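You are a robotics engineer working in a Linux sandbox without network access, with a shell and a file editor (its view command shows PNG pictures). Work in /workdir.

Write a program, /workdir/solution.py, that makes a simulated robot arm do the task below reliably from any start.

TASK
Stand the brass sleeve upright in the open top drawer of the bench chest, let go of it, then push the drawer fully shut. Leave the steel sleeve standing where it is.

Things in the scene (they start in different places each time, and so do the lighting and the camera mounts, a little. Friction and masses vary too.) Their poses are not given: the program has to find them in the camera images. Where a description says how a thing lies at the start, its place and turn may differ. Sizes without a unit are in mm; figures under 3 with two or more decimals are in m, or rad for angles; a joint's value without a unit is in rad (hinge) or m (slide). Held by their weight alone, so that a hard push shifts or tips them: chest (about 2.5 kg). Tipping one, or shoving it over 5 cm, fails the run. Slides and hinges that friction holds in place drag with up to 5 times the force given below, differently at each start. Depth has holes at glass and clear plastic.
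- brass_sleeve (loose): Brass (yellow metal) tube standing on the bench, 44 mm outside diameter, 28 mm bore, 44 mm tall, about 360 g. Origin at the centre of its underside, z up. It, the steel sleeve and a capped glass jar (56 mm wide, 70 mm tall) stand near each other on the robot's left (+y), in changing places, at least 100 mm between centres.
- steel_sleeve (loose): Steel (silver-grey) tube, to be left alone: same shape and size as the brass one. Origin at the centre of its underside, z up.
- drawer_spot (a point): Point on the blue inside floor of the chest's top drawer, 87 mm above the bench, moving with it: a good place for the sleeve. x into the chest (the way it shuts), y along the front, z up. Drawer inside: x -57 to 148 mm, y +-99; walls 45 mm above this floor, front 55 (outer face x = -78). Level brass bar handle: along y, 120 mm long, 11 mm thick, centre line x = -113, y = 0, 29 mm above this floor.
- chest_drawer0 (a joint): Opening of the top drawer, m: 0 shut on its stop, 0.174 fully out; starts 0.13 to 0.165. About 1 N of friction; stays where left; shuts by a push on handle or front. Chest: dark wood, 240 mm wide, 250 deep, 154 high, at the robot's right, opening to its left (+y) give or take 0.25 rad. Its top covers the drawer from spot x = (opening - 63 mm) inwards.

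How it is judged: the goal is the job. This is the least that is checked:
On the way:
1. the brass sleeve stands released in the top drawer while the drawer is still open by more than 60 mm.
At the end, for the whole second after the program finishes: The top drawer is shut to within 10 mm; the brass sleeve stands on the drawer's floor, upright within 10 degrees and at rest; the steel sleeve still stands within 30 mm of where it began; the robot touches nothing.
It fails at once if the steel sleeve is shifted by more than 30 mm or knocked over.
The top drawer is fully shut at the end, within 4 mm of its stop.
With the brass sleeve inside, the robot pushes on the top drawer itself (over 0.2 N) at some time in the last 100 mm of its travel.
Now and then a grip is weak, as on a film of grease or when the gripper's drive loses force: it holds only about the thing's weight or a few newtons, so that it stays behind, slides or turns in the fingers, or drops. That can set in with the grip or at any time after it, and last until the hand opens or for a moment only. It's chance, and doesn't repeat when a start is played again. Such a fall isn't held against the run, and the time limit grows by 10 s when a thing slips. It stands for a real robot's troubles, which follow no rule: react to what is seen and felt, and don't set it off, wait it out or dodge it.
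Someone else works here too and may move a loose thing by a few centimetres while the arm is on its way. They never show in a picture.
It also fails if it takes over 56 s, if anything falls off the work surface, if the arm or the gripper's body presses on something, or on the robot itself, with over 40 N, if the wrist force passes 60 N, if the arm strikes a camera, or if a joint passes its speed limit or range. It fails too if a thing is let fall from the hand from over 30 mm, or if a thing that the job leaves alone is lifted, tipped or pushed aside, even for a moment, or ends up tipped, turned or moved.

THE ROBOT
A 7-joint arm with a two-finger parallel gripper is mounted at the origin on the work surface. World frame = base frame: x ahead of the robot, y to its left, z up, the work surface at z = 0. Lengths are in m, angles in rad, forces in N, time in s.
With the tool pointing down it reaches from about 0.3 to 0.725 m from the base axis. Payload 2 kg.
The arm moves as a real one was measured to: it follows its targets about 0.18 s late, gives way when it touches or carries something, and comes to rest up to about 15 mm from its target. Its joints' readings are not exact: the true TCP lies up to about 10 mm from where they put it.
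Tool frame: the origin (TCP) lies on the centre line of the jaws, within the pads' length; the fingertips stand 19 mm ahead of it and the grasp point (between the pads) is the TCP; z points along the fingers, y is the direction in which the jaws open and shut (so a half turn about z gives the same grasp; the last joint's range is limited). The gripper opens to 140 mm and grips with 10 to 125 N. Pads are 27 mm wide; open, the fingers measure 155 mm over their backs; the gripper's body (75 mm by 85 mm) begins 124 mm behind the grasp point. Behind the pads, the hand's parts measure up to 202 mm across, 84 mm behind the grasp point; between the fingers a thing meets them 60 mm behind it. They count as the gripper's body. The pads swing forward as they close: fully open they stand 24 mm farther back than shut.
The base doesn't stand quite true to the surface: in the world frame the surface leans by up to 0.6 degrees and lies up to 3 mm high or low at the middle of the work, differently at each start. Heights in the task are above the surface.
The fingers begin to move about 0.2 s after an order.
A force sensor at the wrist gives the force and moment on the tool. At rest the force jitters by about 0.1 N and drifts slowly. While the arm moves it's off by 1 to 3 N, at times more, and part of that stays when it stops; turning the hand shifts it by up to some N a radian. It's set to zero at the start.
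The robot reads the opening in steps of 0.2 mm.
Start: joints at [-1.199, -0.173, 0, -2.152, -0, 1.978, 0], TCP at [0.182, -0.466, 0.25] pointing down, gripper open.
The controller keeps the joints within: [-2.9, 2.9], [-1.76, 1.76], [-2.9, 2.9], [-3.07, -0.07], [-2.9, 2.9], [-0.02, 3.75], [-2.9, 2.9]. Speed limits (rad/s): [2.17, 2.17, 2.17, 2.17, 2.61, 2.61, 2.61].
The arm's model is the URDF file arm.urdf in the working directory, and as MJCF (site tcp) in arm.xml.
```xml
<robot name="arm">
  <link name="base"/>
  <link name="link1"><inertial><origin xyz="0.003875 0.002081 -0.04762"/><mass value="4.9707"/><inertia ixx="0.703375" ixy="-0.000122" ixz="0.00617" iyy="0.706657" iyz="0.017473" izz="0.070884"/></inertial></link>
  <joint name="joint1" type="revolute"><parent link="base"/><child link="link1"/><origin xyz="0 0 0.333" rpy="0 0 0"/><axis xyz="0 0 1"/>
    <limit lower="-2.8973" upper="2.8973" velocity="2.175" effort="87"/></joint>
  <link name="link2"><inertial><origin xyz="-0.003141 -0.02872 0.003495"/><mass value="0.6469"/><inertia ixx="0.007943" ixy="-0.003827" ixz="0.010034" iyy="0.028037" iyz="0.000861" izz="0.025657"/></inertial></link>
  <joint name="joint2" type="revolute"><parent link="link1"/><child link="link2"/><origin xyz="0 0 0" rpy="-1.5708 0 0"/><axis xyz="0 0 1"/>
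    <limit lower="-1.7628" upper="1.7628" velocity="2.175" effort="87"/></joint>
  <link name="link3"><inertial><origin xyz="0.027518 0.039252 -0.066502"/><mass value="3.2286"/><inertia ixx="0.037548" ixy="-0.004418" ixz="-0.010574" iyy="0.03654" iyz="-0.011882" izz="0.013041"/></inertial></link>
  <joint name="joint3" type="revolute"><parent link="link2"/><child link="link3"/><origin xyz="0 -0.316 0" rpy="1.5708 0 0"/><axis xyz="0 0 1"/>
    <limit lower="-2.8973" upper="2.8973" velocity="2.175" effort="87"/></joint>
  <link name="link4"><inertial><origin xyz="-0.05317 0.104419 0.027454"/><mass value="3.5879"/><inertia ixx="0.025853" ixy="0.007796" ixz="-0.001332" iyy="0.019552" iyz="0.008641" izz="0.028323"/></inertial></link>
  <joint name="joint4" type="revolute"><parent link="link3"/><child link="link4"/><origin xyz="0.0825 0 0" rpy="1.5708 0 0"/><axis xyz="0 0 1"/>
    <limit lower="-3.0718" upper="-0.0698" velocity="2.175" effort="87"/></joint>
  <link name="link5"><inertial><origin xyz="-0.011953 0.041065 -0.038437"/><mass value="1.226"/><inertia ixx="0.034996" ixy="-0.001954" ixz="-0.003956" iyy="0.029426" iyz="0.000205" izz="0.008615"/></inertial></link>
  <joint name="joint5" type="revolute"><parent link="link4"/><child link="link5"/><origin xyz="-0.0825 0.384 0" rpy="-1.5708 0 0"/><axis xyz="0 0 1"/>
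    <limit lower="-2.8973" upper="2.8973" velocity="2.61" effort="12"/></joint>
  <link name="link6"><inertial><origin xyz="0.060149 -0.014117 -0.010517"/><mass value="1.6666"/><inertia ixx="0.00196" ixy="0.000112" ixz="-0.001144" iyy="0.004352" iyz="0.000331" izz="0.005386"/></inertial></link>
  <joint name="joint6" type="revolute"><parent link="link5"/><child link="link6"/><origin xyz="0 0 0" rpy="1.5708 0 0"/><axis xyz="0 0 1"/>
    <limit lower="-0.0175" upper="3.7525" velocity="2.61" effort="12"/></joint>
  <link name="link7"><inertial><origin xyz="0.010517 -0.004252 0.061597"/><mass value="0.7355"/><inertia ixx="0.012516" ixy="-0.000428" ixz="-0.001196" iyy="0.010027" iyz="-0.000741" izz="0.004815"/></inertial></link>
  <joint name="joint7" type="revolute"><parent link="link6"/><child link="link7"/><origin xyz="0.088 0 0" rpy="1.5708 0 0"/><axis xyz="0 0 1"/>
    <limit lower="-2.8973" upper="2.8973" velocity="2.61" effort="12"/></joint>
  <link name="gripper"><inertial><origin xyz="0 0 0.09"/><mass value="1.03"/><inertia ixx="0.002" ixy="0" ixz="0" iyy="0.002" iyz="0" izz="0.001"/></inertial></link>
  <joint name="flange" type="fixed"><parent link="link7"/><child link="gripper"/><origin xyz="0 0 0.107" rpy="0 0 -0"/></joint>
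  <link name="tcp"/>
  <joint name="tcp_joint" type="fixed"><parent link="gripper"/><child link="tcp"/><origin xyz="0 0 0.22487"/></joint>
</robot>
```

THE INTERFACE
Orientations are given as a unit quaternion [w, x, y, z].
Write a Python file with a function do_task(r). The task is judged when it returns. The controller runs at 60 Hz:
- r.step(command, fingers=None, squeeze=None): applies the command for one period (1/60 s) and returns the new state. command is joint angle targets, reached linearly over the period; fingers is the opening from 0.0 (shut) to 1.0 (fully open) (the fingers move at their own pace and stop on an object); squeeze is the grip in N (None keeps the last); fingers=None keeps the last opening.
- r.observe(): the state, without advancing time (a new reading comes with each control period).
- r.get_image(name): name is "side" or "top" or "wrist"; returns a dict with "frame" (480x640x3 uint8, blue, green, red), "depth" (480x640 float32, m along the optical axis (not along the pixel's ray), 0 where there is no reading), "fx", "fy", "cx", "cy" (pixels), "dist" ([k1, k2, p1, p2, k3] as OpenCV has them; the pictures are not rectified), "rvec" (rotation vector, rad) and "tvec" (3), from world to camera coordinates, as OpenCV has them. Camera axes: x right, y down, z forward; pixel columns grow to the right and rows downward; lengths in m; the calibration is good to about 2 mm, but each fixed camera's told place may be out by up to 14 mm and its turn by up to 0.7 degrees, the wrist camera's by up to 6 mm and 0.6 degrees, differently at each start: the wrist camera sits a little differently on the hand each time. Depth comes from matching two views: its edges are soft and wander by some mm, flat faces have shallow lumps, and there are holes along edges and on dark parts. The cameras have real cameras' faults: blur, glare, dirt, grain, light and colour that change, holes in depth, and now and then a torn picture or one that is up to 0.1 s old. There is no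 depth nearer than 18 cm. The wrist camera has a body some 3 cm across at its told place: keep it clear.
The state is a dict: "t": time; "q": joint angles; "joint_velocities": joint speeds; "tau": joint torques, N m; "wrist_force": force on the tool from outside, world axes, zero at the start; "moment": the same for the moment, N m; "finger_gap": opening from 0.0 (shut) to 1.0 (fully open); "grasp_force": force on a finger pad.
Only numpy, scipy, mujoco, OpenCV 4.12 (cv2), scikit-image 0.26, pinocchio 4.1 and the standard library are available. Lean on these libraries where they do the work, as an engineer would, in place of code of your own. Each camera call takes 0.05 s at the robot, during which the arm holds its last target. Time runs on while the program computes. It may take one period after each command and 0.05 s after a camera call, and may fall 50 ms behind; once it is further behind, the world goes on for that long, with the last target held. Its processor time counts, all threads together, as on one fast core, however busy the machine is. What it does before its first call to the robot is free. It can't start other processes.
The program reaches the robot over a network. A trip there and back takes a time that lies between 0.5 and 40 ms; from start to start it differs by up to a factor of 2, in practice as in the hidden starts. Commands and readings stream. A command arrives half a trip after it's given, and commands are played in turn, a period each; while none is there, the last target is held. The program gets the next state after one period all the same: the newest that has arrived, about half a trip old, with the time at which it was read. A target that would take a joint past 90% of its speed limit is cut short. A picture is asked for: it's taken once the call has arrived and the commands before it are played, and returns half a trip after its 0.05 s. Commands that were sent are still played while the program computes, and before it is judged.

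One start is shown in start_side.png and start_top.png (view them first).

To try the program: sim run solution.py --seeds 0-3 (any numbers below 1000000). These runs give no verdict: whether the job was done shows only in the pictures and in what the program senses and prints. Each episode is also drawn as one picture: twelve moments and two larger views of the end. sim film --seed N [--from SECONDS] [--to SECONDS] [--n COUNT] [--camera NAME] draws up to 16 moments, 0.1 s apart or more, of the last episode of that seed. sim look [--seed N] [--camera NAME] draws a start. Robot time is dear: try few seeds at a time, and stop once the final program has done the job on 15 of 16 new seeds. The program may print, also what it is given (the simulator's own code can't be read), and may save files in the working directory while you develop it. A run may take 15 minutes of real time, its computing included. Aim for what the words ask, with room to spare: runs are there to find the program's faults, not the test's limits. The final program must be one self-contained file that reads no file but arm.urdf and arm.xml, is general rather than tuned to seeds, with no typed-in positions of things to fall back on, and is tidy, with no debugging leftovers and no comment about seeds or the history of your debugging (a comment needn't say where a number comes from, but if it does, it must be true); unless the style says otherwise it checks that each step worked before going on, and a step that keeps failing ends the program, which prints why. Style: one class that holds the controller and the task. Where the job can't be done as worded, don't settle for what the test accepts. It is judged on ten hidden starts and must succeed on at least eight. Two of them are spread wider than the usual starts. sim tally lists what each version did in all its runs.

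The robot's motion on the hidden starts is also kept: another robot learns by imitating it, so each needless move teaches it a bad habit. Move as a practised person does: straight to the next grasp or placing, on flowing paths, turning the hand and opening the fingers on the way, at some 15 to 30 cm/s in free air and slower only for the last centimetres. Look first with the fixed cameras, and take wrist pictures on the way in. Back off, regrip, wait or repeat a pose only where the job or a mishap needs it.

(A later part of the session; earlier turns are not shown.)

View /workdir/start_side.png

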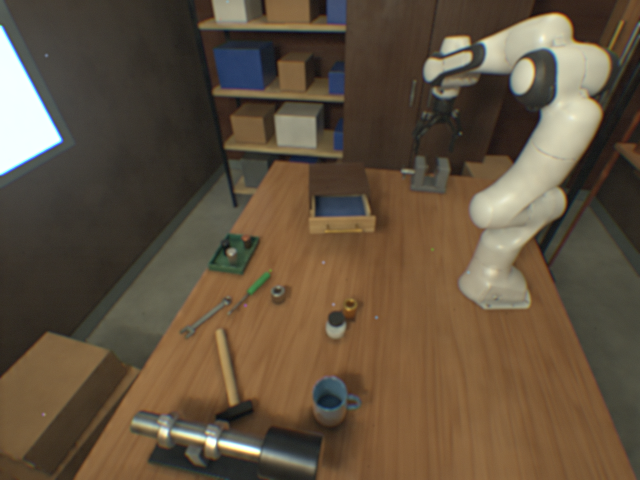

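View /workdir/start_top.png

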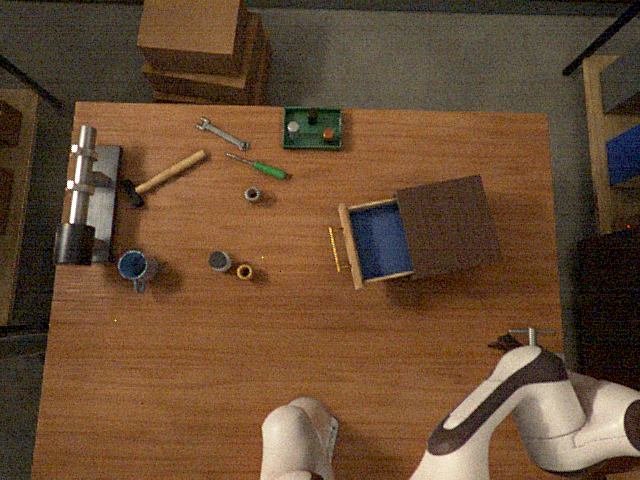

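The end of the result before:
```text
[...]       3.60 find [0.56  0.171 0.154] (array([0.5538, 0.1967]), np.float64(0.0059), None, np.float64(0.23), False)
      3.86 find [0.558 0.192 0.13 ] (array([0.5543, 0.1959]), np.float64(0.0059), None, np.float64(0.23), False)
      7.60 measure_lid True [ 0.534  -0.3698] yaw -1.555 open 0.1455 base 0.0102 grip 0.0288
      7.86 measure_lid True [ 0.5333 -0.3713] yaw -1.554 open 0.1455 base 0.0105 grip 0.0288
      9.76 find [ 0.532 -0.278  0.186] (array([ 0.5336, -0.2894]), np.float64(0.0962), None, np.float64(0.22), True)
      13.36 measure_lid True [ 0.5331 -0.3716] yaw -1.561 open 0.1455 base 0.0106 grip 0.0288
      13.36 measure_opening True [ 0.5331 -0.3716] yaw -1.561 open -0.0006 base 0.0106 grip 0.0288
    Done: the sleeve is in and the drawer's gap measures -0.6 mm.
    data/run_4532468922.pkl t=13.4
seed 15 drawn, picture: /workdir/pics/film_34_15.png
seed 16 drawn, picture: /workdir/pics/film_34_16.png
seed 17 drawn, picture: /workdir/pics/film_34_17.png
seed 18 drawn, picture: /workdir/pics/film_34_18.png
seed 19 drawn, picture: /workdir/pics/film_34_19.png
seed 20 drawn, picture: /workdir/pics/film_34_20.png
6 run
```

```bash
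cd /workdir; rm -f data/run_4486400137.pkl; wc solution.py; sed -n 1,480p solution.py
```

```bash
cd /workdir; sed -n '481,$p' solution.py
```

```text
  995  5826 51795 solution.py
"""Stand the brass sleeve in the chest's open top drawer, then push the drawer shut.

The top camera gives the layout; wrist pictures taken on the way in give the exact places.
A hand pose is [x, y, z, yaw, tilt]: yaw is the heading of the tool's x axis and tilt a turn
about the jaws' axis, 0 when pointing straight down. Units are m, rad, s and N.
"""
from collections import deque
from types import SimpleNamespace

import cv2
import mujoco
import numpy as np
from scipy import ndimage, optimize, spatial, stats
from scipy.spatial.transform import Rotation

DT = 1 / 60

# Sleeve
RADIUS, BORE, LENGTH, WEIGHT = 0.022, 0.014, 0.044, 3.5
MIN_YELLOW = 0.08            # yellowness that parts brass from steel

# Chest: heights above the bench, and places along the drawer from its spot
FLOOR_H, HANDLE_H, WALL_H, FRONT_H, CHEST_H = 0.087, 0.116, 0.132, 0.142, 0.154
HANDLE_X, FACE_X, INSIDE_X, LID_X = -0.1185, -0.078, -0.057, -0.063
INSIDE_Y, CHEST_WIDTH, CHEST_DEPTH = 0.099, 0.240, 0.250
LEAST_OPENING = 0.080        # at which the sleeve still goes in with room to spare

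# Hand
FULL_GAP, OPEN_GAP, RELEASE_GAP, TIGHT_GAP, PUSH_GAP = 0.140, 0.080, 0.068, 0.057, 0.030
HELD_GAP = (0.034, 0.050)    # the pads give a little under the squeeze
PAD_HALF = 0.0135
PUSH_X = HANDLE_X - PAD_HALF  # the hand's place along the drawer as the pads touch the handle
SQUEEZE = 60.0
HAND_BOXES = np.array([      # centre and half size in the tool frame, at OPEN_GAP
    [0, 0, -0.010, 0.014, 0.048, 0.029],       # pads
    [0, 0, -0.050, 0.018, 0.070, 0.015],       # knuckles
    [0, 0, -0.095, 0.020, 0.090, 0.030],       # linkage
    [0, 0, -0.185, 0.043, 0.060, 0.061],       # body
    [-0.072, -0.02, -0.204, 0.03, 0.04, 0.03],  # camera
    [0, 0, -0.330, 0.090, 0.090, 0.085]])      # wrist

# The arm behaves as springs and dampers at the joints and at the flange, with dry friction.
JOINT_STIFFNESS, FLANGE_STIFFNESS = np.diag([40, 30, 50, 25, 35, 25, 10]), np.diag([400] * 3 + [15] * 3)
JOINT_DAMPING, FLANGE_DAMPING = np.diag([5, 6, 5, 5, 3, 2, 1.5]), np.diag([37] * 3 + [2] * 3)
FRICTION = np.array([0.6, 0.95, 0.0, 1.0, 0.4, 0.37, 0.45])
BANDWIDTH = 17.0             # of the critically damped filter that leads the arm after its target
LAG_TAPS = (0.11, 0.16, 0.24)  # the arm is near the mean of its targets this long ago

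# Motion
FAST, MEDIUM, SLOW = 0.27, 0.15, 0.04
ACCELERATION, TURN_ACCELERATION, MAX_TURN_RATE, MAX_JOINT_RATE = 0.9, 4.0, 1.4, 1.5
BASE_RADIUS = 0.33           # paths bend round this circle about the base
REACH = 0.72
TRAVEL_H, HOVER_H, GRASP_H = 0.205, 0.110, 0.028
CARRY_H = 0.220              # clears the drawer's front even with the sleeve slid to the fingertips
LEAVE_H = 0.190              # clears it with the hand empty
HALF_TURN = np.radians(np.arange(-90, 91, 15))
LEAN = np.pi / 4             # tilt either way that turns a lying sleeve upright

# Map of the bench, as seen from the top camera
CELL = 0.002
MAP_X, MAP_Y = np.meshgrid(np.arange(0.15, 0.9, CELL), np.arange(-0.5, 0.6, CELL))


def heading(angle):
    return np.array([np.cos(angle), np.sin(angle)])


def distance(a, b):
    """Distance between two points as seen from above."""
    return float(np.hypot(a[0] - b[0], a[1] - b[1]))


def to_frame(points, origin, angle):
    """Horizontal coordinates of points in a frame at origin, turned by angle."""
    dx, dy = points[..., 0] - origin[0], points[..., 1] - origin[1]
    return dx * np.cos(angle) + dy * np.sin(angle), dy * np.cos(angle) - dx * np.sin(angle)


def hand_rotation(pose):
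    return Rotation.from_euler("ZXY", [pose[3], np.pi, pose[4]]).as_matrix()


def box_distance(excess):
    """Signed distance to a box, from how far each coordinate exceeds its half size."""
    return np.linalg.norm(np.maximum(excess, 0), axis=-1) + np.minimum(excess.max(axis=-1), 0)


def tube_distance(points, centre, axis):
    """Signed distance from points to the surface of a sleeve."""
    offset = points - centre
    along = (offset * axis).sum(axis=1)
    radial = np.linalg.norm(offset - along[:, None] * axis, axis=1)
    return box_distance(np.c_[abs(radial - (RADIUS + BORE) / 2) - (RADIUS - BORE) / 2,
                              abs(along) - LENGTH / 2])


def yellowness(colour):
    blue, green, red = np.moveaxis(np.asarray(colour, float), -1, 0)
    return (np.minimum(green, red) - blue) / (blue + green + red + 1)


def ring_mean(image, inner, outer):
    """Mean of a map over a ring about each cell."""
    reach = int(outer / CELL) + 1
    radius = CELL * np.hypot(*np.mgrid[-reach:reach + 1, -reach:reach + 1])
    kernel = np.float32((radius >= inner) & (radius <= outer))
    return cv2.filter2D(np.float32(image), -1, kernel / kernel.sum())


class SleeveStower:
    """The arm's controller, its perception and the task."""

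    def __init__(self, robot):
        cv2.setNumThreads(1)
        self.model = mujoco.MjModel.from_xml_path("arm.xml")
        self.data = mujoco.MjData(self.model)
        self.robot = robot
        self.state = robot.observe()
        self.joints = np.array(self.state["q"])
        self.led, self.led_rate = self.joints.copy(), np.zeros(7)
        self.tcp, self.tool = self.forward(self.joints)

        self.pose = np.r_[self.tcp, np.arctan2(self.tool[1, 0], self.tool[0, 0]), 0.0]
        self.start, self.goal = self.pose.copy(), self.pose.copy()
        self.velocity = np.zeros(5)
        self.speed, self.climb, self.turn_rate = FAST, FAST, MAX_TURN_RATE
        self.trail = deque([np.r_[self.state["t"], self.tcp]], maxlen=30)
        self.forces = deque([np.zeros(3)], maxlen=4)
        self.trim, self.trimming = np.zeros(3), True
        self.opening, self.holding, self.lost_at = FULL_GAP, False, None

        self.rays = {}
        self.mount = None        # wrist camera to tool frame
        self.mount_error = np.zeros(3)
        self.chest = None        # yaw, lid (middle of the top's front edge), opening, base (bench z)
        self.obstacles = None    # x, y and height of points on the other things on the bench
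        self.grip_height = GRASP_H

    # ------------------------------------------------------------------ control

    def forward(self, joints):
        self.data.qpos[:] = joints
        mujoco.mj_kinematics(self.model, self.data)
        return self.data.site_xpos[0].copy(), self.data.site_xmat[0].reshape(3, 3).copy()

    def inverse(self, pose, joints, iterations=2):
        """Joint angles for a pose; the spare freedom draws joints 3 and 5 towards zero."""
        rotation, jacobian = hand_rotation(pose), np.zeros((6, 7))
        low, high = self.model.jnt_range.T
        for _ in range(iterations):
            position, current = self.forward(joints)
            mujoco.mj_comPos(self.model, self.data)
            mujoco.mj_jacSite(self.model, self.data, jacobian[:3], jacobian[3:], 0)
            error = np.r_[pose[:3] - position, cv2.Rodrigues(rotation @ current.T)[0].ravel()]
            step = -0.02 * joints * [0, 0, 1, 0, 1, 0, 0]
            step += jacobian.T @ np.linalg.solve(jacobian @ jacobian.T + 1e-4 * np.eye(6), error - jacobian @ step)
            joints = np.clip(joints + np.clip(step, -0.5, 0.5), low + 0.08, high - 0.08)
        return joints

    def rehearse(self, joints, *poses):
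        """The joints after going through the poses; None if that nears a limit or a singularity."""
        low, high = self.model.jnt_range.T
        for start, end in zip(poses, poses[1:]):
            for pose in np.linspace(start, end, 11)[1:]:
                before, joints = joints, self.inverse(pose, joints, 6)
                near_limit = np.any((joints < low + 0.2) | (joints > high - 0.2))
                awkward = joints[3] > -0.8 or abs(joints[4]) > 1.5 or joints[5] > 3.3
                if near_limit or awkward or abs(joints - before).max() > 0.4:
                    return None
        return joints

    def aim(self, xy=None, z=None, yaw=None, tilt=None, speed=FAST):
        """Change parts of the goal. The hand flows into the new course at the next steps."""
        if xy is not None:
            self.goal[:2], self.speed = xy[:2], speed
        if z is not None:
            self.goal[2], self.climb = z, speed
        if yaw is not None or tilt is not None:
            self.goal[3] = self.goal[3] if yaw is None else yaw
            self.goal[4] = self.goal[4] if tilt is None else tilt
            duration = max(0.85 * distance(self.goal, self.pose) / self.speed, 0.3)
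            rate = np.linalg.norm(self.goal[3:] - self.pose[3:]) / duration
            self.turn_rate = np.clip(rate, 0.5, MAX_TURN_RATE)

    def halt(self):
        """Stop where the hand is now, dropping the lead that the target has on it."""
        self.goal[:3] = self.pose[:3] = self.tcp
        self.velocity[:3] = 0

    def course(self):
        """Vector to the goal, turned aside where the straight line would pass near the base."""
        here, ahead = self.pose[:2], self.goal - self.pose
        radius, length = np.linalg.norm(here), np.linalg.norm(ahead[:2])
        keep_out = min(BASE_RADIUS, radius, np.linalg.norm(self.goal[:2]))
        inward = np.arctan2(-here[1], -here[0])
        bearing = np.arctan2(*to_frame(ahead, (0, 0), inward)[::-1])
        tangent = np.arcsin(keep_out / radius)
        if abs(bearing) < tangent and length > radius * np.cos(bearing):
            ahead[:2] = length * heading(inward + np.copysign(tangent, bearing))
        return ahead

    def advance_pose(self):
        """Move the target one period towards the goal within the speed and acceleration limits."""
        ahead, wanted = self.course(), np.zeros(5)
        groups = ((slice(0, 2), self.speed, ACCELERATION), (slice(2, 3), self.climb, ACCELERATION),
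                  (slice(3, 5), self.turn_rate, TURN_ACCELERATION))
        for part, limit, acceleration in groups:
            length, ease = np.linalg.norm(ahead[part]), 0.05 * acceleration
            braking = np.sqrt(1.7 * acceleration * length + ease ** 2) - ease
            wanted[part] = ahead[part] * min(limit, braking) / max(length, 1e-9)
        wanted[:3] *= FAST / max(np.linalg.norm(wanted[:3]), FAST)
        for part, _, acceleration in groups:
            change = wanted[part] - self.velocity[part]
            self.velocity[part] += change * min(1, acceleration * DT / max(np.linalg.norm(change), 1e-9))
        self.pose += self.velocity * DT

    def update_trim(self):
        """Integrate away the error that friction and load leave, but not the lag along the path."""
        trail = np.array(self.trail)
        times = self.state["t"] - np.array(LAG_TAPS)
        past = np.array([np.interp(times, trail[:, 0], column) for column in trail[:, 1:].T])
        error = past.mean(axis=1) - self.tcp
        motion = (past[:, 0] - past[:, -1]) / (LAG_TAPS[-1] - LAG_TAPS[0])
        error -= motion * (motion @ error) / (motion @ motion + 0.03 ** 2)
        self.trim = np.clip(self.trim + 2.5 * DT * np.clip(error, -0.006, 0.006), -0.02, 0.02)

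    def command(self):
        """Joint targets that lead the arm smoothly, set ahead by what inertia, friction and load take."""
        acceleration = BANDWIDTH ** 2 * (self.joints - self.led) - 2 * BANDWIDTH * self.led_rate
        self.led_rate += acceleration * DT
        self.led += self.led_rate * DT
        flange, torque = np.zeros((6, 7)), np.zeros(7)
        self.data.qpos[:] = self.led
        mujoco.mj_forward(self.model, self.data)
        mujoco.mj_jacBody(self.model, self.data, flange[:3], flange[3:], self.model.body("gripper").id)
        mujoco.mj_mulM(self.model, self.data, torque, np.clip(acceleration, -3, 3))
        torque += (JOINT_DAMPING + flange.T @ FLANGE_DAMPING @ flange) @ self.led_rate
        torque += FRICTION * np.tanh(self.led_rate / 0.02) + flange[2] * WEIGHT * self.holding
        ahead = np.linalg.solve(JOINT_STIFFNESS + flange.T @ FLANGE_STIFFNESS @ flange, torque)
        low, high = self.model.jnt_range.T
        return np.clip(self.led + ahead, low + 0.05, high - 0.05)

    def step(self):
        self.advance_pose()
        if self.trimming:
            self.update_trim()
        change = self.inverse(self.pose + np.r_[self.trim, 0, 0], self.joints) - self.joints
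        share = min(1, MAX_JOINT_RATE * DT / max(abs(change).max(), 1e-9))
        self.joints = self.joints + share * change
        self.pose -= (1 - share) * self.velocity * DT
        self.trail.append(np.r_[self.state["t"], self.pose[:3]])
        self.state = self.robot.step(self.command(), self.opening / FULL_GAP, SQUEEZE)
        self.tcp, self.tool = self.forward(self.state["q"])
        self.forces.append(self.state["wrist_force"])
        if self.holding and self.gap < HELD_GAP[0]:
            self.holding, self.lost_at = self.mishap("the sleeve slipped from the fingers"), self.tcp.copy()

    def run(self, done=None, timeout=8.0):
        """Step until done() or the timeout. False at once if a held sleeve is lost."""
        end, was_holding = self.state["t"] + timeout, self.holding
        while self.state["t"] < end and not (done and done()):
            self.step()
            if was_holding and not self.holding:
                return False
        return True

    def arrived(self, tolerance=0.006):
        turned = abs(self.tool - hand_rotation(self.goal)).max() < 0.06
        return turned and np.linalg.norm(self.tcp - self.goal[:3]) < tolerance

    @property
    def gap(self):
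        return self.state["finger_gap"] * FULL_GAP

    @property
    def force(self):
        return np.mean(self.forces, axis=0)

    # ------------------------------------------------------------------ pictures

    @staticmethod
    def intrinsics(picture):
        return np.array([[picture["fx"], 0, picture["cx"]], [0, picture["fy"], picture["cy"]], [0, 0, 1]])

    @staticmethod
    def camera_to_world(picture):
        rotation = cv2.Rodrigues(np.asarray(picture["rvec"], float))[0].T
        return np.c_[rotation, -rotation @ np.ravel(picture["tvec"])]

    def camera_points(self, name, picture, stride):
        """Points in the camera's frame for every stride-th pixel, and which have a reading."""
        depth = picture["depth"][::stride, ::stride]
        if name not in self.rays:
            rows, columns = stride * np.indices(depth.shape, np.float32)
            flat = cv2.undistortPoints(np.dstack([columns, rows]).reshape(-1, 1, 2),
                                       self.intrinsics(picture), np.asarray(picture["dist"], float))
            self.rays[name] = np.float32(np.dstack([flat.reshape(*depth.shape, 2), np.ones_like(depth)]))
        return self.rays[name] * depth[..., None], depth > 0

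    @staticmethod
    def above_bench(points, valid):
        """Height of each point above a plane fitted to the bench; None if too little of it shows."""
        sample = points[valid & (abs(points[..., 2]) < 0.045) & (points[..., 0] > 0.15)]
        if len(sample) < 800:
            return None
        sample = sample[::len(sample) // 800].astype(float)
        design = np.c_[sample[:, :2], np.ones(len(sample))]
        plane = np.array([0, 0, np.median(sample[:, 2])])
        for share in (80, 75, 70, 70):
            error = abs(design @ plane - sample[:, 2])
            close = error <= np.percentile(error, share)
            plane = np.linalg.lstsq(design[close], sample[close, 2], rcond=None)[0]
        return points[..., 2] - np.float32(points[..., 0] * plane[0] + points[..., 1] * plane[1] + plane[2])

    def calibrate_wrist(self):
        """Measure the wrist camera's sideways error from where it sees the open pads."""
        picture = self.robot.get_image("wrist")
        pose = self.camera_to_world(picture)
        self.mount = self.tool.T @ np.c_[pose[:, :3], pose[:, 3] - self.tcp]
        points, valid = self.camera_points("wrist", picture, 2)
        x, y, z = cv2.transform(points, self.mount)[valid].T
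        pads = (abs(x) < 0.03) & (z < 0) & (abs(abs(y) - self.gap / 2) < 0.015)
        facing = pads & (y > 0)  # the camera sees this pad's inner face
        if facing.sum() > 40:
            error = [np.percentile(x[pads], 5) + PAD_HALF, np.median(y[facing]) - self.gap / 2, 0]
            self.mount_error = np.clip(error, -0.008, 0.008)

    def look(self):
        """Points with height and colour on the things the wrist camera sees, or None.

        Points on and between the fingers are kept apart, in the tool frame.
        """
        picture = self.robot.get_image("wrist")
        points, valid = self.camera_points("wrist", picture, 2)
        in_tool = cv2.transform(points, self.mount)
        at_hand = (abs(in_tool[..., 0]) < 0.035) & (in_tool[..., 2] < 0.035)
        hand_points = in_tool[valid & at_hand] - self.mount_error
        valid &= ~at_hand
        pose = self.camera_to_world(picture)
        pose[:, 3] -= self.tool @ self.mount_error
        points = cv2.transform(points, pose)
        height = self.above_bench(points, valid)
        if height is None:
            return None
        valid &= height > 0.012
        frame = cv2.blur(picture["frame"], (2, 2))[::2, ::2]
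        # Glare lays a grey veil over the picture: the darkest value nearby shows how much.
        darkest = cv2.erode(frame, np.ones((25, 25), np.uint8))[valid].min(axis=1, keepdims=True)
        return SimpleNamespace(points=points[valid], height=height[valid], at_hand=hand_points,
                               colour=frame[valid] - 0.8 * darkest)

    def survey(self):
        """The top camera's view, with height and colour also as maps at the level of a sleeve's rim."""
        pictures = [self.robot.get_image("top") for _ in range(3)]
        picture = dict(pictures[-1])
        for key in ("frame", "depth"):
            a, b, c = (shot[key] for shot in pictures)
            picture[key] = np.maximum(np.minimum(a, b), np.minimum(np.maximum(a, b), c))
        points, valid = self.camera_points("top", picture, 1)
        points = cv2.transform(points, self.camera_to_world(picture))
        height = self.above_bench(points, valid)
        if height is None:
            raise RuntimeError("the top camera does not see the bench")
        weight = np.float32(valid)
        # Wide holes in the depth count as half a sleeve high, so that one cannot hide a sleeve.
        smooth = ((cv2.GaussianBlur(height * weight, (0, 0), 1) + 0.02 * LENGTH / 2)
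                  / (cv2.GaussianBlur(weight, (0, 0), 1) + 0.02))
        bench = float(np.median(points[valid & (abs(height) < 0.01)][::20, 2]))

        corners = np.array([[0, 0], [0, -1], [-1, -1], [-1, 0]]) % MAP_X.shape
        world = np.array([[MAP_X[i, j], MAP_Y[i, j], bench + LENGTH] for i, j in corners])
        pixels = cv2.projectPoints(world, picture["rvec"], picture["tvec"],
                                   self.intrinsics(picture), picture["dist"])[0]
        warp = cv2.getPerspectiveTransform(np.float32(pixels), np.float32(corners[:, ::-1]))
        return SimpleNamespace(
            points=points, height=np.where(valid, height, 0), smooth=smooth, frame=picture["frame"], bench=bench,
            known_map=cv2.warpPerspective(weight, warp, MAP_X.shape[::-1]),
            height_map=cv2.warpPerspective(smooth, warp, MAP_X.shape[::-1]),
            colour_map=cv2.warpPerspective(picture["frame"], warp, MAP_X.shape[::-1]))

    # ------------------------------------------------------------------ finding things

    @staticmethod
    def rank_sleeves(scene):
        """Places of raised rings with a dark bore in the top view, the most brass-like first."""
        rim = ring_mean(scene.colour_map, BORE, RADIUS - 0.001)
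        bore = ring_mean(scene.colour_map, 0, BORE - 0.004)
        contrast = 1 - (bore.sum(axis=2) + 1) / (rim.sum(axis=2) + 1)
        raised = ring_mean(scene.height_map, BORE, RADIUS)
        around = ring_mean(np.clip(scene.height_map, 0, 0.02), 0.032, 0.040)
        score = np.minimum(contrast / 0.4, 1 + contrast / 20) * np.clip((raised - 2 * around) / 0.01 - 0.6, 0, 1)
        score *= (cv2.dilate(scene.height_map, np.ones((29, 29), np.uint8)) < LENGTH + 0.006) & (MAP_Y > -0.05)
        peaks = (score > 0.2) & (score == cv2.dilate(score, np.ones((25, 25), np.uint8)))
        merit = yellowness(rim[peaks] - 0.8 * bore[peaks].min(axis=1, keepdims=True)) * score[peaks]
        return np.c_[MAP_X[peaks], MAP_Y[peaks]][np.argsort(-merit)]

    @staticmethod
    def find_chest(scene):
        """The chest in the top view: the tall outline round the drawer's blue floor."""
        points, height = scene.points, scene.height
        blue = (abs(height - FLOOR_H) < 0.012) & (scene.frame[..., 0] > scene.frame[..., 2])
        blue &= points[..., 1] < 0.15
        labels, _ = ndimage.label((scene.smooth > 0.06) & (scene.smooth < CHEST_H + 0.03))
        votes = np.bincount(labels[blue], minlength=2)[1:]
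        if votes.max() < 300:
            return None
        body = labels == 1 + votes.argmax()
        tall = ndimage.binary_opening(body & (scene.smooth > 0.125), np.ones((3, 3))) & (height > 0.125)
        outline, floor = points[tall][:, :2].copy(), np.median(points[body & blue], axis=0)
        inward = outline.mean(axis=0) - floor[:2]
        rough, yaw = np.arctan2(inward[1], inward[0]), np.radians(cv2.minAreaRect(outline)[2])
        yaw = rough + (yaw - rough + np.pi / 4) % (np.pi / 2) - np.pi / 4
        x, y = to_frame(outline, (0, 0), yaw)
        face, sides = np.percentile(x, 0.7), np.percentile(y, [1, 99])
        lid = np.percentile(x[(x > face + 0.04) & (abs(y - sides.mean()) < 0.07)], 1)
        return SimpleNamespace(yaw=yaw, opening=lid - face + FACE_X - LID_X, base=scene.bench,
                               lid=lid * heading(yaw) + sides.mean() * heading(yaw + np.pi / 2))

    def along_drawer(self, x):
        """The place on the drawer's centre line at x from its spot."""
        return self.chest.lid + (x - LID_X - self.chest.opening) * heading(self.chest.yaw)

    @property
    def spot(self):
        """Where the sleeve goes: the drawer's spot, or nearer the front if little of the floor is bare."""
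        return self.along_drawer(min(0, (INSIDE_X + LID_X + self.chest.opening) / 2))

    def in_drawer(self, points, margin=0.0):
        """Which points lie over the uncovered part of the drawer's floor."""
        x, y = to_frame(points, self.along_drawer(0), self.chest.yaw)
        return ((x > INSIDE_X + margin) & (x < LID_X + self.chest.opening - margin)
                & (abs(y) < INSIDE_Y - margin))

    @staticmethod
    def near_edge(x, y):
        """Offset and slope of the low-x edge of a flat strip across the drawer, or None."""
        rows = np.arange(-0.08, 0.081, 0.016)
        bands = [(row, x[abs(y - row) < 0.008]) for row in rows]
        edge = np.array([(row, np.partition(band, 3)[3]) for row, band in bands if len(band) > 25])
        if len(edge) < 6:
            return None
        slope, offset = stats.siegelslopes(edge[:, 1], edge[:, 0])
        straight = np.median(abs(offset + slope * edge[:, 0] - edge[:, 1])) < 0.002
        return (offset, slope) if straight and abs(slope) < 0.15 else None

    def measure_lid(self, view):
        """Correct the chest's place and turn from the front edge of its top. True if that was seen."""
        if view is None:
            return False
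        chest = self.chest
        x, y = to_frame(view.points, chest.lid, chest.yaw)
        top = (abs(view.height - CHEST_H - 0.002) < 0.007) & (abs(x) < 0.07) & (abs(y) < 0.17)
        edge = self.near_edge(x[top], y[top])
        if edge is None or abs(edge[0]) > 0.045:
            return False
        chest.lid = chest.lid + edge[0] * heading(chest.yaw)
        chest.yaw -= np.arctan(edge[1])
        chest.base = float(np.median(view.points[top, 2])) - CHEST_H
        right, left = np.percentile(to_frame(view.points[top], chest.lid, chest.yaw)[1], [0.5, 99.5])
        if abs(left - right - CHEST_WIDTH) < 0.015:
            chest.lid = chest.lid + (left + right) / 2 * heading(chest.yaw + np.pi / 2)
        return True

    def measure_opening(self, view):
        """Correct the drawer's opening from the outer edge of its front. True if that was seen."""
        if view is None:
            return False
        x, y = to_frame(view.points, self.chest.lid, self.chest.yaw)
        front = (abs(view.height - FRONT_H) < 0.005) & (x > -0.22) & (x < 0)
        edge = self.near_edge(x[front], y[front])
        if edge is None:
            return False
        self.chest.opening = FACE_X - LID_X - edge[0]
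        return True

    def measure_grip(self, view):
        """Follow the held sleeve if its rim shows that it has slid down between the pads."""
        x, y, z = view.at_hand.T
        rim = z[(abs(y) < 0.008) & (x < -0.008)]
```

```text
        if len(rim) > 30:
            self.grip_height = np.clip(np.percentile(rim, 20) + LENGTH, self.grip_height, LENGTH + 0.019)

    @staticmethod
    def fit_sleeve(points, may_lie):
        """Fit the tube to points on its upper part: misfit, centre and heading (None if standing)."""
        top = np.percentile(points[:, 2], 85)
        centre = np.r_[points[:, :2].mean(axis=0), top - LENGTH / 2]
        options = dict(loss="soft_l1", f_scale=0.001, x_scale="jac", max_nfev=12)
        fit = optimize.least_squares(lambda p: tube_distance(points, p, [0, 0, 1]), centre, **options)
        best = (np.percentile(abs(fit.fun), 85), fit.x, None)
        if may_lie:
            ridge = points[points[:, 2] > top - 0.003, :2]
            along = np.linalg.eigh(np.cov(ridge.T))[1][:, 1]
            fit = optimize.least_squares(lambda p: tube_distance(points, p[:3], np.r_[heading(p[3]), 0]),
                                         np.r_[centre, np.arctan2(along[1], along[0])], **options)
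            best = min(best, (np.percentile(abs(fit.fun), 85), fit.x[:3], fit.x[3]), key=lambda f: f[0])
        return best

    def find_sleeve(self, view, near, reach, may_lie=False, known=None):
        """The brass sleeve within reach of a place in a wrist view, on the bench or in the drawer.

        Colour is not asked of a sleeve in the drawer, nor of one where the brass one was just seen.
        """
        if view is None:
            return None
        above = view.height - FLOOR_H * self.in_drawer(view.points, 0.008)
        x, y = to_frame(view.points, near, 0)
        chosen = (above > 0.031) & (above < LENGTH + 0.008) & (np.hypot(x, y) < reach + RADIUS)
        if chosen.sum() < 40:
            return None
        points, colours = view.points[chosen].astype(float), view.colour[chosen]
        cells = tuple(((points[:, :2] - points[:, :2].min(axis=0)) / 0.004).astype(int).T)
        grid = np.zeros([index.max() + 1 for index in cells], bool)
        grid[cells] = True
        labels = ndimage.label(grid, np.ones((3, 3)))[0][cells]
        found = []
        for label in np.flatnonzero(np.bincount(labels) >= 40):
            blob, yellow = points[labels == label], np.median(yellowness(colours[labels == label]))
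            size = np.ptp(np.percentile(blob[:, :2], [3, 97], axis=0), axis=0)
            stowed = bool(self.in_drawer(blob.mean(axis=0)))
            brass = yellow > MIN_YELLOW or stowed or (known and distance(blob.mean(axis=0), known.xy) < 0.02)
            if not brass or size.min() < 0.025 or size.max() > 0.065:
                continue
            misfit, centre, lying = self.fit_sleeve(blob[::len(blob) // 200 + 1], may_lie)
            if misfit < 0.0025:
                found.append(SimpleNamespace(xy=centre[:2], base=centre[2] - LENGTH / 2, lying=lying,
                                             yellow=yellow, stowed=stowed))
        return max(found, key=lambda sleeve: sleeve.yellow, default=None)

    # ------------------------------------------------------------------ choosing a grasp

    def others(self, points, height, sleeve_xy, least=1):
        """Points, as x, y and height above the bench, on things other than the chest and the sleeve.

        One is kept for each small cube that holds at least `least` of them.
        """
        keep = (height > 0.016) & (height < CHEST_H + 0.02)
        things = np.c_[points[keep][:, :2], height[keep]]
        x, y = to_frame(things, self.along_drawer(0), self.chest.yaw)
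        on_chest = (x > HANDLE_X - 0.015) & (abs(y) < CHEST_WIDTH / 2 + 0.02)
        things = things[~on_chest & (np.hypot(*to_frame(things, sleeve_xy, 0)) > RADIUS + 0.016)]
        cells = np.round(things / 0.008) @ [1e6, 1e3, 1]
        _, first, count = np.unique(cells, return_index=True, return_counts=True)
        return things[first[count >= least]]

    def all_obstacles(self):
        """The things on the bench, and points along the upper edges of the chest and its drawer."""
        lid, half = LID_X + self.chest.opening, CHEST_WIDTH / 2
        edges = [((HANDLE_X, -0.06), (HANDLE_X, 0.06), HANDLE_H), ((lid, -half), (lid, half), CHEST_H)]
        edges += [((x, -half), (x, half), FRONT_H) for x in (FACE_X, INSIDE_X)]
        for side in (-1, 1):
            edges += [((FACE_X, side * y), (lid, side * y), WALL_H) for y in (INSIDE_Y, INSIDE_Y + 0.008)]
            edges += [((lid, side * half), (lid + CHEST_DEPTH, side * half), CHEST_H)]
        local = np.vstack([np.linspace((*a, h), (*b, h), 25) for a, b, h in edges])
        world = np.column_stack(to_frame(local, (0, 0), -self.chest.yaw)) + self.along_drawer(0)
        return np.vstack([self.obstacles, np.c_[world, local[:, 2]]])

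    @staticmethod
    def clearance(obstacles, pose, gap=OPEN_GAP):
        """Least distance from obstacles to the hand as it comes down to a pose (z above the bench)."""
        offsets = obstacles - pose[:3]
        offsets = offsets[np.hypot(offsets[:, 0], offsets[:, 1]) < (0.4 if pose[4] else 0.15)]
        offsets = np.vstack([offsets, offsets[offsets[:, 2] > 0.05] - [0, 0, 0.05]])
        local = offsets @ hand_rotation(pose)
        sizes = HAND_BOXES[:, 3:].copy()
        sizes[:3, 1] += (gap - OPEN_GAP) / 2
        return box_distance(abs(local[:, None] - HAND_BOXES[:, :3]) - sizes).min(initial=1.0)

    @staticmethod
    def usable_yaws(xy, yaws):
        """Those that keep the last joint well inside its range."""
        return yaws[abs(np.arctan2(xy[1], xy[0]) - yaws) < 2.35]

    def best_yaw(self, xy, height, yaws, preferred, gap=OPEN_GAP):
        """Of the yaws for a grasp from above, the one nearest the preferred that leaves the hand room."""
        obstacles = self.all_obstacles()
        yaws = self.usable_yaws(xy, yaws)
        room = np.array([self.clearance(obstacles, np.r_[xy, height, yaw, 0], gap) for yaw in yaws])
        best = np.argmax(np.minimum(room, 0.035) - 0.008 * abs(yaws - preferred))
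        return yaws[best], room[best]

    def free_places(self, near):
        """Open places on the bench in easy reach, the roomiest and nearest first."""
        places = np.array([radius * heading(angle) for radius in (0.42, 0.48, 0.54, 0.60)
                           for angle in np.arange(0, 1.0, 0.12)])
        room = spatial.cKDTree(self.all_obstacles()[:, :2]).query(places)[0]
        merit = np.minimum(room, 0.15) - 0.15 * np.linalg.norm(places - near, axis=1)
        usable = (room > 0.07) & (to_frame(places, self.along_drawer(HANDLE_X), self.chest.yaw)[0] < -0.08)
        return places[usable][np.argsort(-merit[usable])]

    def leaning_poses(self, route, joints, xy, bench, yaws, tilts):
        """Tilted poses round a sleeve at xy that are free and can be reached after the route."""
        obstacles = self.all_obstacles()
        poses = [np.r_[xy, RADIUS, yaw, tilt] for yaw in self.usable_yaws(xy, yaws) for tilt in tilts]
        for pose in sorted(poses, key=lambda pose: np.linalg.norm(pose[3:] - route[-1][3:])):
            pose[:3] -= 0.008 * hand_rotation(pose)[:, 2]  # keeps the pads' corners off the bench
            if self.clearance(obstacles, pose) > 0.015:
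                pose[2] += bench
                above = np.r_[pose[:2], bench + TRAVEL_H, pose[3:]]
                there = self.rehearse(joints, *route, above, pose)
                if there is not None:
                    yield pose, above, there

    def plan_righting(self, sleeve):
        """Poses to take a lying sleeve with the hand tilted, and to stand it with the opposite tilt."""
        yaws = sleeve.lying + np.pi * np.arange(-2, 3)
        for grasp, above, joints in self.leaning_poses([self.pose], self.joints, sleeve.xy, sleeve.base,
                                                       yaws, (-LEAN, LEAN)):
            for place in self.free_places(sleeve.xy)[:6]:
                for release, over, there in self.leaning_poses([grasp, above], joints, place, sleeve.base,
                                                               grasp[3] + 2 * HALF_TURN, (-grasp[4],)):
                    if self.rehearse(there, release, over, np.r_[over[:4], 0]) is not None:
                        return grasp, release
        return None

    def plan_shifting(self, sleeve):
        """Poses to take a lying sleeve from above, by its sides or its ends, and lay it in the open."""
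        level = FLOOR_H * sleeve.stowed
        yaw, room = self.best_yaw(sleeve.xy, level + GRASP_H, sleeve.lying + np.pi / 2 * np.arange(-4, 5),
                                  self.pose[3], TIGHT_GAP)
        places = self.free_places(self.along_drawer(-0.35))
        if room < -0.003 or not len(places):
            raise RuntimeError("the sleeve lies where the hand has no room")
        # With its axis along the arm's sweep the sleeve is easiest to right afterwards.
        turn = np.arctan2(places[0][1], places[0][0]) + np.pi / 2 - sleeve.lying
        turn = (turn + yaw - self.drawer_yaw / 2 + np.pi / 2) % np.pi - np.pi / 2 + self.drawer_yaw / 2
        return (np.r_[sleeve.xy, sleeve.base + GRASP_H, yaw, 0],
                np.r_[places[0], sleeve.base - level + GRASP_H, turn, 0])

    @property
    def drawer_yaw(self):
        """The hand's yaw with the jaws across the drawer and the camera on the chest's side."""
        return self.chest.yaw + np.pi

    # ------------------------------------------------------------------ skills

    def travel(self, xy, yaw=None, tilt=0.0):
        """Set off for a place, first rising clear of the chest's top."""
        self.trimming = True
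        self.aim(z=self.chest.base + (CARRY_H if self.holding else TRAVEL_H))
        kept = self.run(lambda: self.tcp[2] > self.chest.base + CHEST_H + 0.025)
        self.aim(xy=xy, yaw=yaw, tilt=tilt)
        if self.pose[2] > self.goal[2]:  # glide down along the way
            self.climb = np.clip(FAST * (self.pose[2] - self.goal[2]) / (distance(self.pose, xy) + 0.01), 0.01, FAST)
        return kept

    def hover(self, pose):
        """Go to a stop above a pose. False if a held sleeve is lost on the way."""
        if not (self.travel(pose[:2], *pose[3:]) and self.run(lambda: self.arrived(0.01), timeout=6.0)):
            return False
        if not self.arrived(0.02):
            raise RuntimeError("the hand cannot get to where it has to be")
        return True

    def lower(self, z):
        """Lower the sleeve, the last part slowly, to land with the hand near z. True if that is felt."""
        resting = self.force[2]
        self.aim(z=z - 0.025, speed=MEDIUM)
        self.run(lambda: self.pose[2] < z + 0.015 or self.force[2] > resting + 8)
        self.trimming = False
        self.aim(z=z - 0.025, speed=SLOW)
        self.run(lambda: self.force[2] > resting + 4 or self.pose[2] < z - 0.0245 or not self.holding, 3.0)
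        self.aim(z=self.pose[2] + 0.005, speed=MEDIUM)
        return self.holding and (self.force[2] > resting + 4 or self.mishap("the sleeve was not felt to land"))

    def close_on_sleeve(self, z, base):
        """Go down to z and grip the sleeve that rests at the level base. True if it is held firmly."""
        resting, early = self.force[2], 0.003 if self.goal[4] else 0.009
        self.aim(z=z, speed=MEDIUM)
        self.run(lambda: self.tcp[2] < z + early or self.force[2] > resting + 10, timeout=3.0)
        if self.force[2] > resting + 10:
            self.halt()
            if self.tcp[2] > z + 0.009:
                return self.mishap("the fingers met something on the way down")
        self.opening, self.trimming = 0.0, False
        self.run(lambda: self.state["grasp_force"] > 0.6 * SQUEEZE, timeout=0.9)
        self.holding = self.state["grasp_force"] > 0.6 * SQUEEZE and HELD_GAP[0] < self.gap < HELD_GAP[1]
        self.grip_height = self.tcp[2] - base
        return self.holding or self.mishap("no firm grip on the sleeve")

    def let_go(self, z):
        """Open the fingers, if they are shut, and start rising to z."""
        self.holding, self.opening = False, self.opening or RELEASE_GAP
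        self.run(lambda: self.gap > 2 * RADIUS + 0.008, timeout=1.5)
        self.trimming = True
        self.aim(z=z)

    def home_in(self, sleeve):
        """Come down over the standing sleeve, steered by wrist pictures. Where it is seen, or None."""
        hover, previous, misses = sleeve.base + HOVER_H, None, 0
        by_chest = to_frame(sleeve.xy, self.along_drawer(HANDLE_X), self.chest.yaw)[0] > -0.1
        self.run(lambda: distance(self.pose, sleeve.xy) < (0.045 if by_chest else 0.07)
                 and abs(self.goal[3] - self.pose[3]) < (0.1 if by_chest else 0.4))
        self.aim(z=hover, speed=MEDIUM)
        self.run(lambda: distance(self.tcp, sleeve.xy) < 0.025)
        for _ in range(20):
            view = self.look()
            seen = self.find_sleeve(view, sleeve.xy, 0.08, known=previous)
            if seen is None:
                misses += 1
                if misses == 5:
                    return None
                self.aim(z=hover + 0.02 * (misses - 1), speed=MEDIUM)
            else:
                self.aim(xy=seen.xy, speed=MEDIUM)
                if previous is None or distance(seen.xy, previous.xy) > 0.01:
                    self.avoid_neighbours(view, seen)
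                steady = previous and distance(seen.xy, previous.xy) + abs(seen.base - previous.base) < 0.006
                lined_up = distance(self.tcp, seen.xy) < 0.016 and abs(self.goal[3] - self.pose[3]) < 0.15
                if steady and lined_up and self.tcp[2] < hover + 0.025:
                    return seen
                self.aim(z=seen.base + HOVER_H - (0.025 if lined_up else 0), speed=MEDIUM)
                sleeve = previous = seen
            self.run(timeout=0.25)
        return None

    def note_obstacles(self, view, sleeve):
        """Add what a wrist view shows to the obstacles, after shifting the known ones to match it."""
        seen = self.others(view.points, view.height, sleeve.xy, least=7)
        tree, shift = spatial.cKDTree(self.obstacles), np.zeros(3)
        for _ in range(15):
            gaps, nearest = tree.query(seen - shift, distance_upper_bound=0.035)
            paired = np.isfinite(gaps)
            if paired.sum() >= 15:
                shift[:2] = np.mean(seen[paired] - self.obstacles[nearest[paired]], axis=0)[:2]
        known = self.obstacles + shift
        self.obstacles = np.vstack([self.others(known, known[:, 2], sleeve.xy), seen])

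    def avoid_neighbours(self, view, sleeve):
        """Turn the hand if the sleeve is found where the fingers would have too little room."""
        self.note_obstacles(view, sleeve)
        yaw = self.goal[3]
        if self.clearance(self.all_obstacles(), np.r_[sleeve.xy, GRASP_H, yaw, 0]) < 0.012:
            self.aim(yaw=self.best_yaw(sleeve.xy, GRASP_H, yaw + HALF_TURN, yaw)[0])

    def pick(self, sleeve):
        """Take the standing sleeve from above. True if it is held."""
        nearby = distance(self.tcp, sleeve.xy) < 0.04
        preferred = self.pose[3] if nearby else self.drawer_yaw - 0.3
        yaw, room = self.best_yaw(sleeve.xy, GRASP_H, preferred + HALF_TURN, preferred)
        if room < -0.005:
            raise RuntimeError("the sleeve stands where the hand has no room")
        self.opening = OPEN_GAP
        if nearby:
            self.aim(xy=sleeve.xy, yaw=yaw, tilt=0.0)
        else:
            self.travel(sleeve.xy, yaw)
        sleeve = self.home_in(sleeve)
        if sleeve is None:
            return self.mishap("no brass sleeve stands where it was expected")
        self.chest.base = sleeve.base
        return self.close_on_sleeve(sleeve.base + GRASP_H, sleeve.base)

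    def place(self):
        """Carry the held sleeve over and stand it in the drawer. True if it was let go there."""
        lifted = self.tcp[2] + 0.045
        if to_frame(self.tcp, self.along_drawer(HANDLE_X), self.chest.yaw)[0] > -0.08:
            lifted = self.chest.base + CHEST_H + 0.025
        self.trimming = True
        self.aim(z=self.chest.base + CARRY_H)
        if not self.run(lambda: self.tcp[2] > lifted):
            return False
        self.aim(xy=self.spot, yaw=self.drawer_yaw)
        if not self.run(lambda: distance(self.tcp, self.goal) < 0.04 and abs(self.goal[3] - self.pose[3]) < 0.3):
            return False
        previous = None
        for _ in range(10):
            view = self.look()
            if self.measure_lid(view):
                self.measure_grip(view)
                self.aim(xy=self.spot, yaw=self.drawer_yaw, speed=MEDIUM)
                seen = np.r_[self.chest.lid, self.chest.base]
                steady = previous is not None and np.linalg.norm(seen - previous) < 0.006
                if steady and distance(self.tcp, self.goal) < 0.032:
                    break
                self.aim(z=self.chest.base + FRONT_H + self.grip_height, speed=MEDIUM)
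                previous = seen
            if not self.run(timeout=0.25):
                return False
        else:
            raise RuntimeError("the wrist camera cannot find the chest")
        if not self.lower(self.chest.base + FLOOR_H + self.grip_height):
            return False
        self.let_go(self.chest.base + LEAVE_H)
        return True

    def check_stowed(self):
        """Rise from the sleeve and set off for the handle. True if it is seen standing in the drawer."""
        self.run(lambda: self.tcp[2] > self.chest.base + FRONT_H - 0.01)
        self.aim(xy=self.along_drawer(PUSH_X - 0.022))
        self.run(lambda: self.tcp[2] > self.goal[2] - 0.015)
        for _ in range(3):
            sleeve = self.find_sleeve(self.look(), self.spot, 0.1, may_lie=True)
            if sleeve is not None:
                return sleeve.stowed and sleeve.lying is None
            self.run(timeout=0.1)
        return False

    def reach_handle(self):
        """Bring the nearly shut fingers down in front of the handle."""
        self.opening = PUSH_GAP
        self.aim(xy=self.along_drawer(PUSH_X - 0.022), z=self.chest.base + LEAVE_H, yaw=self.drawer_yaw)
        self.run(lambda: distance(self.tcp, self.goal) < 0.045 and abs(self.goal[3] - self.pose[3]) < 0.1)
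        self.aim(z=self.chest.base + HANDLE_H + 0.002, speed=0.18)
        self.run(lambda: self.tcp[2] < self.goal[2] + 0.025)

    def leave_handle(self):
        self.aim(xy=self.tcp[:2] - 0.02 * heading(self.chest.yaw), speed=MEDIUM)
        self.run(timeout=0.1)
        self.trimming = True
        self.aim(z=self.chest.base + LEAVE_H)

    def push_shut(self):
        """Push the handle with the pads' edges until the drawer is felt to meet its stop."""
        inward, resting = heading(self.chest.yaw), self.force
        stop, drag = self.along_drawer(PUSH_X + self.chest.opening), deque([0.0], maxlen=12)

        def remaining(place):
            return (stop - place[:2]) @ inward

        def blocked():
            return (resting - self.force)[:2] @ inward > 14

        def at_stop():
            """The load on the pads jumps above the drawer's running drag."""
            drag.append(self.state["grasp_force"])
            jumped = drag[-1] > drag[0] + 0.6 and drag[0] > 0.1
            return jumped and remaining(self.tcp) < 0.01

        self.aim(xy=stop + 0.04 * inward, speed=MEDIUM)
        self.run(lambda: remaining(self.pose) < 0.016 or blocked())
        self.trimming = False
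        self.aim(xy=self.goal, speed=SLOW)
        self.run(lambda: at_stop() or blocked() or remaining(self.tcp) < -0.008, timeout=2.0)
        self.halt()

    def check_shut(self):
        """True if the drawer is seen to be shut once the hand has risen from the handle."""
        self.run(lambda: self.arrived(0.012), timeout=2.0)
        for _ in range(5):
            view = self.look()
            if self.measure_lid(view) and self.measure_opening(view):
                return self.chest.opening < 0.003
            self.run(timeout=0.1)
        raise RuntimeError("cannot see whether the drawer is shut")

    # ------------------------------------------------------------------ mishaps

    def mishap(self, what):
        print(f"{self.state['t']:.1f} s: {what}")
        return False

    def watch(self):
        """The sleeve once wrist pictures from here show it at rest, or None."""
        previous, misses = None, 0
        for _ in range(16):
            view = self.look()
            self.measure_lid(view)
            seen = self.find_sleeve(view, self.tcp, 0.35, may_lie=True)
            misses += seen is None
            if misses == 2:
                break
            if seen and previous and distance(seen.xy, previous.xy) < 0.003:
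                self.note_obstacles(view, seen)
                return seen
            previous = seen
            self.run(timeout=0.2)
        return None

    def watch_over(self, xy):
        """Watch from above, with the place in the part of the picture that the fingers leave free."""
        place = xy + 0.09 * heading(self.drawer_yaw)
        place *= np.clip(np.linalg.norm(place), BASE_RADIUS, REACH) / np.linalg.norm(place)
        self.hover(np.r_[place, 0, self.drawer_yaw, 0])
        return self.watch()

    @staticmethod
    def new_bump(scene, first_scene):
        """The place, if any, where the top view shows something sleeve-like that was not there at first."""
        risen = np.clip(scene.height_map - first_scene.height_map, 0, 0.03) * scene.known_map
        tallest = cv2.dilate(np.maximum(scene.height_map, first_scene.height_map), np.ones((25, 25), np.uint8))
        risen = ring_mean(risen, 0, RADIUS) * (tallest < CHEST_H + 0.015) * (np.hypot(MAP_X, MAP_Y) > 0.25)
        risen *= ring_mean(scene.height_map - first_scene.height_map, 0, RADIUS) < LENGTH
        best = risen.argmax()
        return [np.array([MAP_X.flat[best], MAP_Y.flat[best]])] if risen.max() > 0.012 else []

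    def places_to_search(self, lost_at, first_scene):
        """Likely places for the sleeve; for the last of them the arm first clears the top camera's view."""
        yield from self.new_bump(self.survey(), first_scene)
        yield lost_at[:2]
        self.hover(np.r_[self.start[:2], 0, self.start[3] + np.pi / 2, 0])
        scene = self.survey()
        yield from self.new_bump(scene, first_scene)
        yield from self.rank_sleeves(scene)[:2]

    def search(self, first_scene):
        """Open the hand, rise and find the sleeve again."""
        lost_at = self.tcp.copy() if self.lost_at is None else self.lost_at
        self.lost_at = None
        self.aim(xy=self.pose[:2] + 0.15 * self.velocity[:2], yaw=self.pose[3], tilt=self.pose[4])
        if abs(self.pose[4]) > 0.01 or self.in_drawer(self.tcp, -0.07) or self.pose[2] > HOVER_H + 0.04:
            self.let_go(self.chest.base + TRAVEL_H)
            self.travel(self.goal[:2])
        else:
            self.let_go(self.chest.base + HOVER_H + 0.01)
        self.run(lambda: self.arrived(0.01), timeout=2.0)
        sleeve, places = self.watch(), self.places_to_search(lost_at, first_scene)
        while sleeve is None:
            place = next(places, None)
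            if place is None:
                raise RuntimeError("the brass sleeve is nowhere to be seen")
            sleeve = self.watch_over(place)
        if np.linalg.norm(sleeve.xy) > REACH + 0.04:
            raise RuntimeError("the brass sleeve is out of reach")
        return sleeve

    def uncover(self, sleeve):
        """If the drawer overhangs the sleeve, push it in a little, leaving room to put the sleeve in."""
        x, y = to_frame(sleeve.xy, self.along_drawer(0), self.chest.yaw)
        room = self.clearance(self.all_obstacles(), np.r_[sleeve.xy, GRASP_H, self.drawer_yaw, 0])
        under_drawer = x > HANDLE_X - 0.03 and abs(y) < CHEST_WIDTH / 2 and (room < 0.004 or x > FACE_X)
        push = min(x - HANDLE_X + 0.04, self.chest.opening - LEAST_OPENING)
        if sleeve.stowed or not under_drawer or push < 0.005:
            return
        self.hover(np.r_[self.along_drawer(PUSH_X - 0.022), 0, self.drawer_yaw, 0])
        self.reach_handle()
        self.aim(xy=self.along_drawer(PUSH_X + push), speed=MEDIUM / 2)
        self.run(lambda: self.arrived(0.004), timeout=2.5)
        self.chest.opening -= to_frame(self.tcp, self.along_drawer(PUSH_X), self.chest.yaw)[0]
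        self.leave_handle()
        self.opening = OPEN_GAP
        self.run(lambda: self.arrived(0.02), timeout=2.0)

    def stand_up(self, sleeve):
        """Right a lying sleeve; where the tilted hand has no room, lay it in the open instead."""
        plan = None if sleeve.stowed else self.plan_righting(sleeve)
        grasp, release = plan or self.plan_shifting(sleeve)
        self.opening = OPEN_GAP if plan else TIGHT_GAP
        self.hover(grasp)
        if not plan:
            seen = self.find_sleeve(self.look(), sleeve.xy, 0.03, may_lie=True, known=sleeve)
            self.aim(xy=(seen or sleeve).xy)
        if self.close_on_sleeve(grasp[2], sleeve.base) and self.hover(release):
            self.lower(release[2])

    # ------------------------------------------------------------------ the task

    def first_look(self):
        """Survey the bench until the chest and a sleeve are both found."""
        for _ in range(3):
            scene = self.survey()
            self.chest, places = self.find_chest(scene), self.rank_sleeves(scene)
            if self.chest is not None and len(places):
                self.obstacles = self.others(scene.points[::2, ::2], scene.height[::2, ::2], places[0])
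                return scene, SimpleNamespace(xy=places[0], base=scene.bench, lying=None, stowed=False)
        raise RuntimeError("the top camera does not show both the open drawer and a sleeve")

    def stow_sleeve(self):
        scene, sleeve = self.first_look()
        for _ in range(6):
            if sleeve.lying is not None:
                self.stand_up(sleeve)
            elif self.pick(sleeve) and self.place() and self.check_stowed():
                return
            sleeve = self.search(scene)
            if sleeve.stowed and sleeve.lying is None:
                return
            self.uncover(sleeve)
        raise RuntimeError("the sleeve could not be stood in the drawer")

    def shut_drawer(self):
        for _ in range(3):
            self.reach_handle()
            self.push_shut()
            self.leave_handle()
            if self.check_shut():
                return
            self.mishap(f"the drawer is still open by {1000 * self.chest.opening:.0f} mm")
        raise RuntimeError("the drawer does not shut")

    def do(self):
        try:
            self.calibrate_wrist()
            self.stow_sleeve()
            self.shut_drawer()
            print(f"Done: the sleeve is in and the drawer's gap measures {1000 * self.chest.opening:.1f} mm.")
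        except RuntimeError as reason:
            self.halt()
            self.run(timeout=0.3)
            print(f"Stopped: {reason}.")


def do_task(r):
    SleeveStower(r).do()
```

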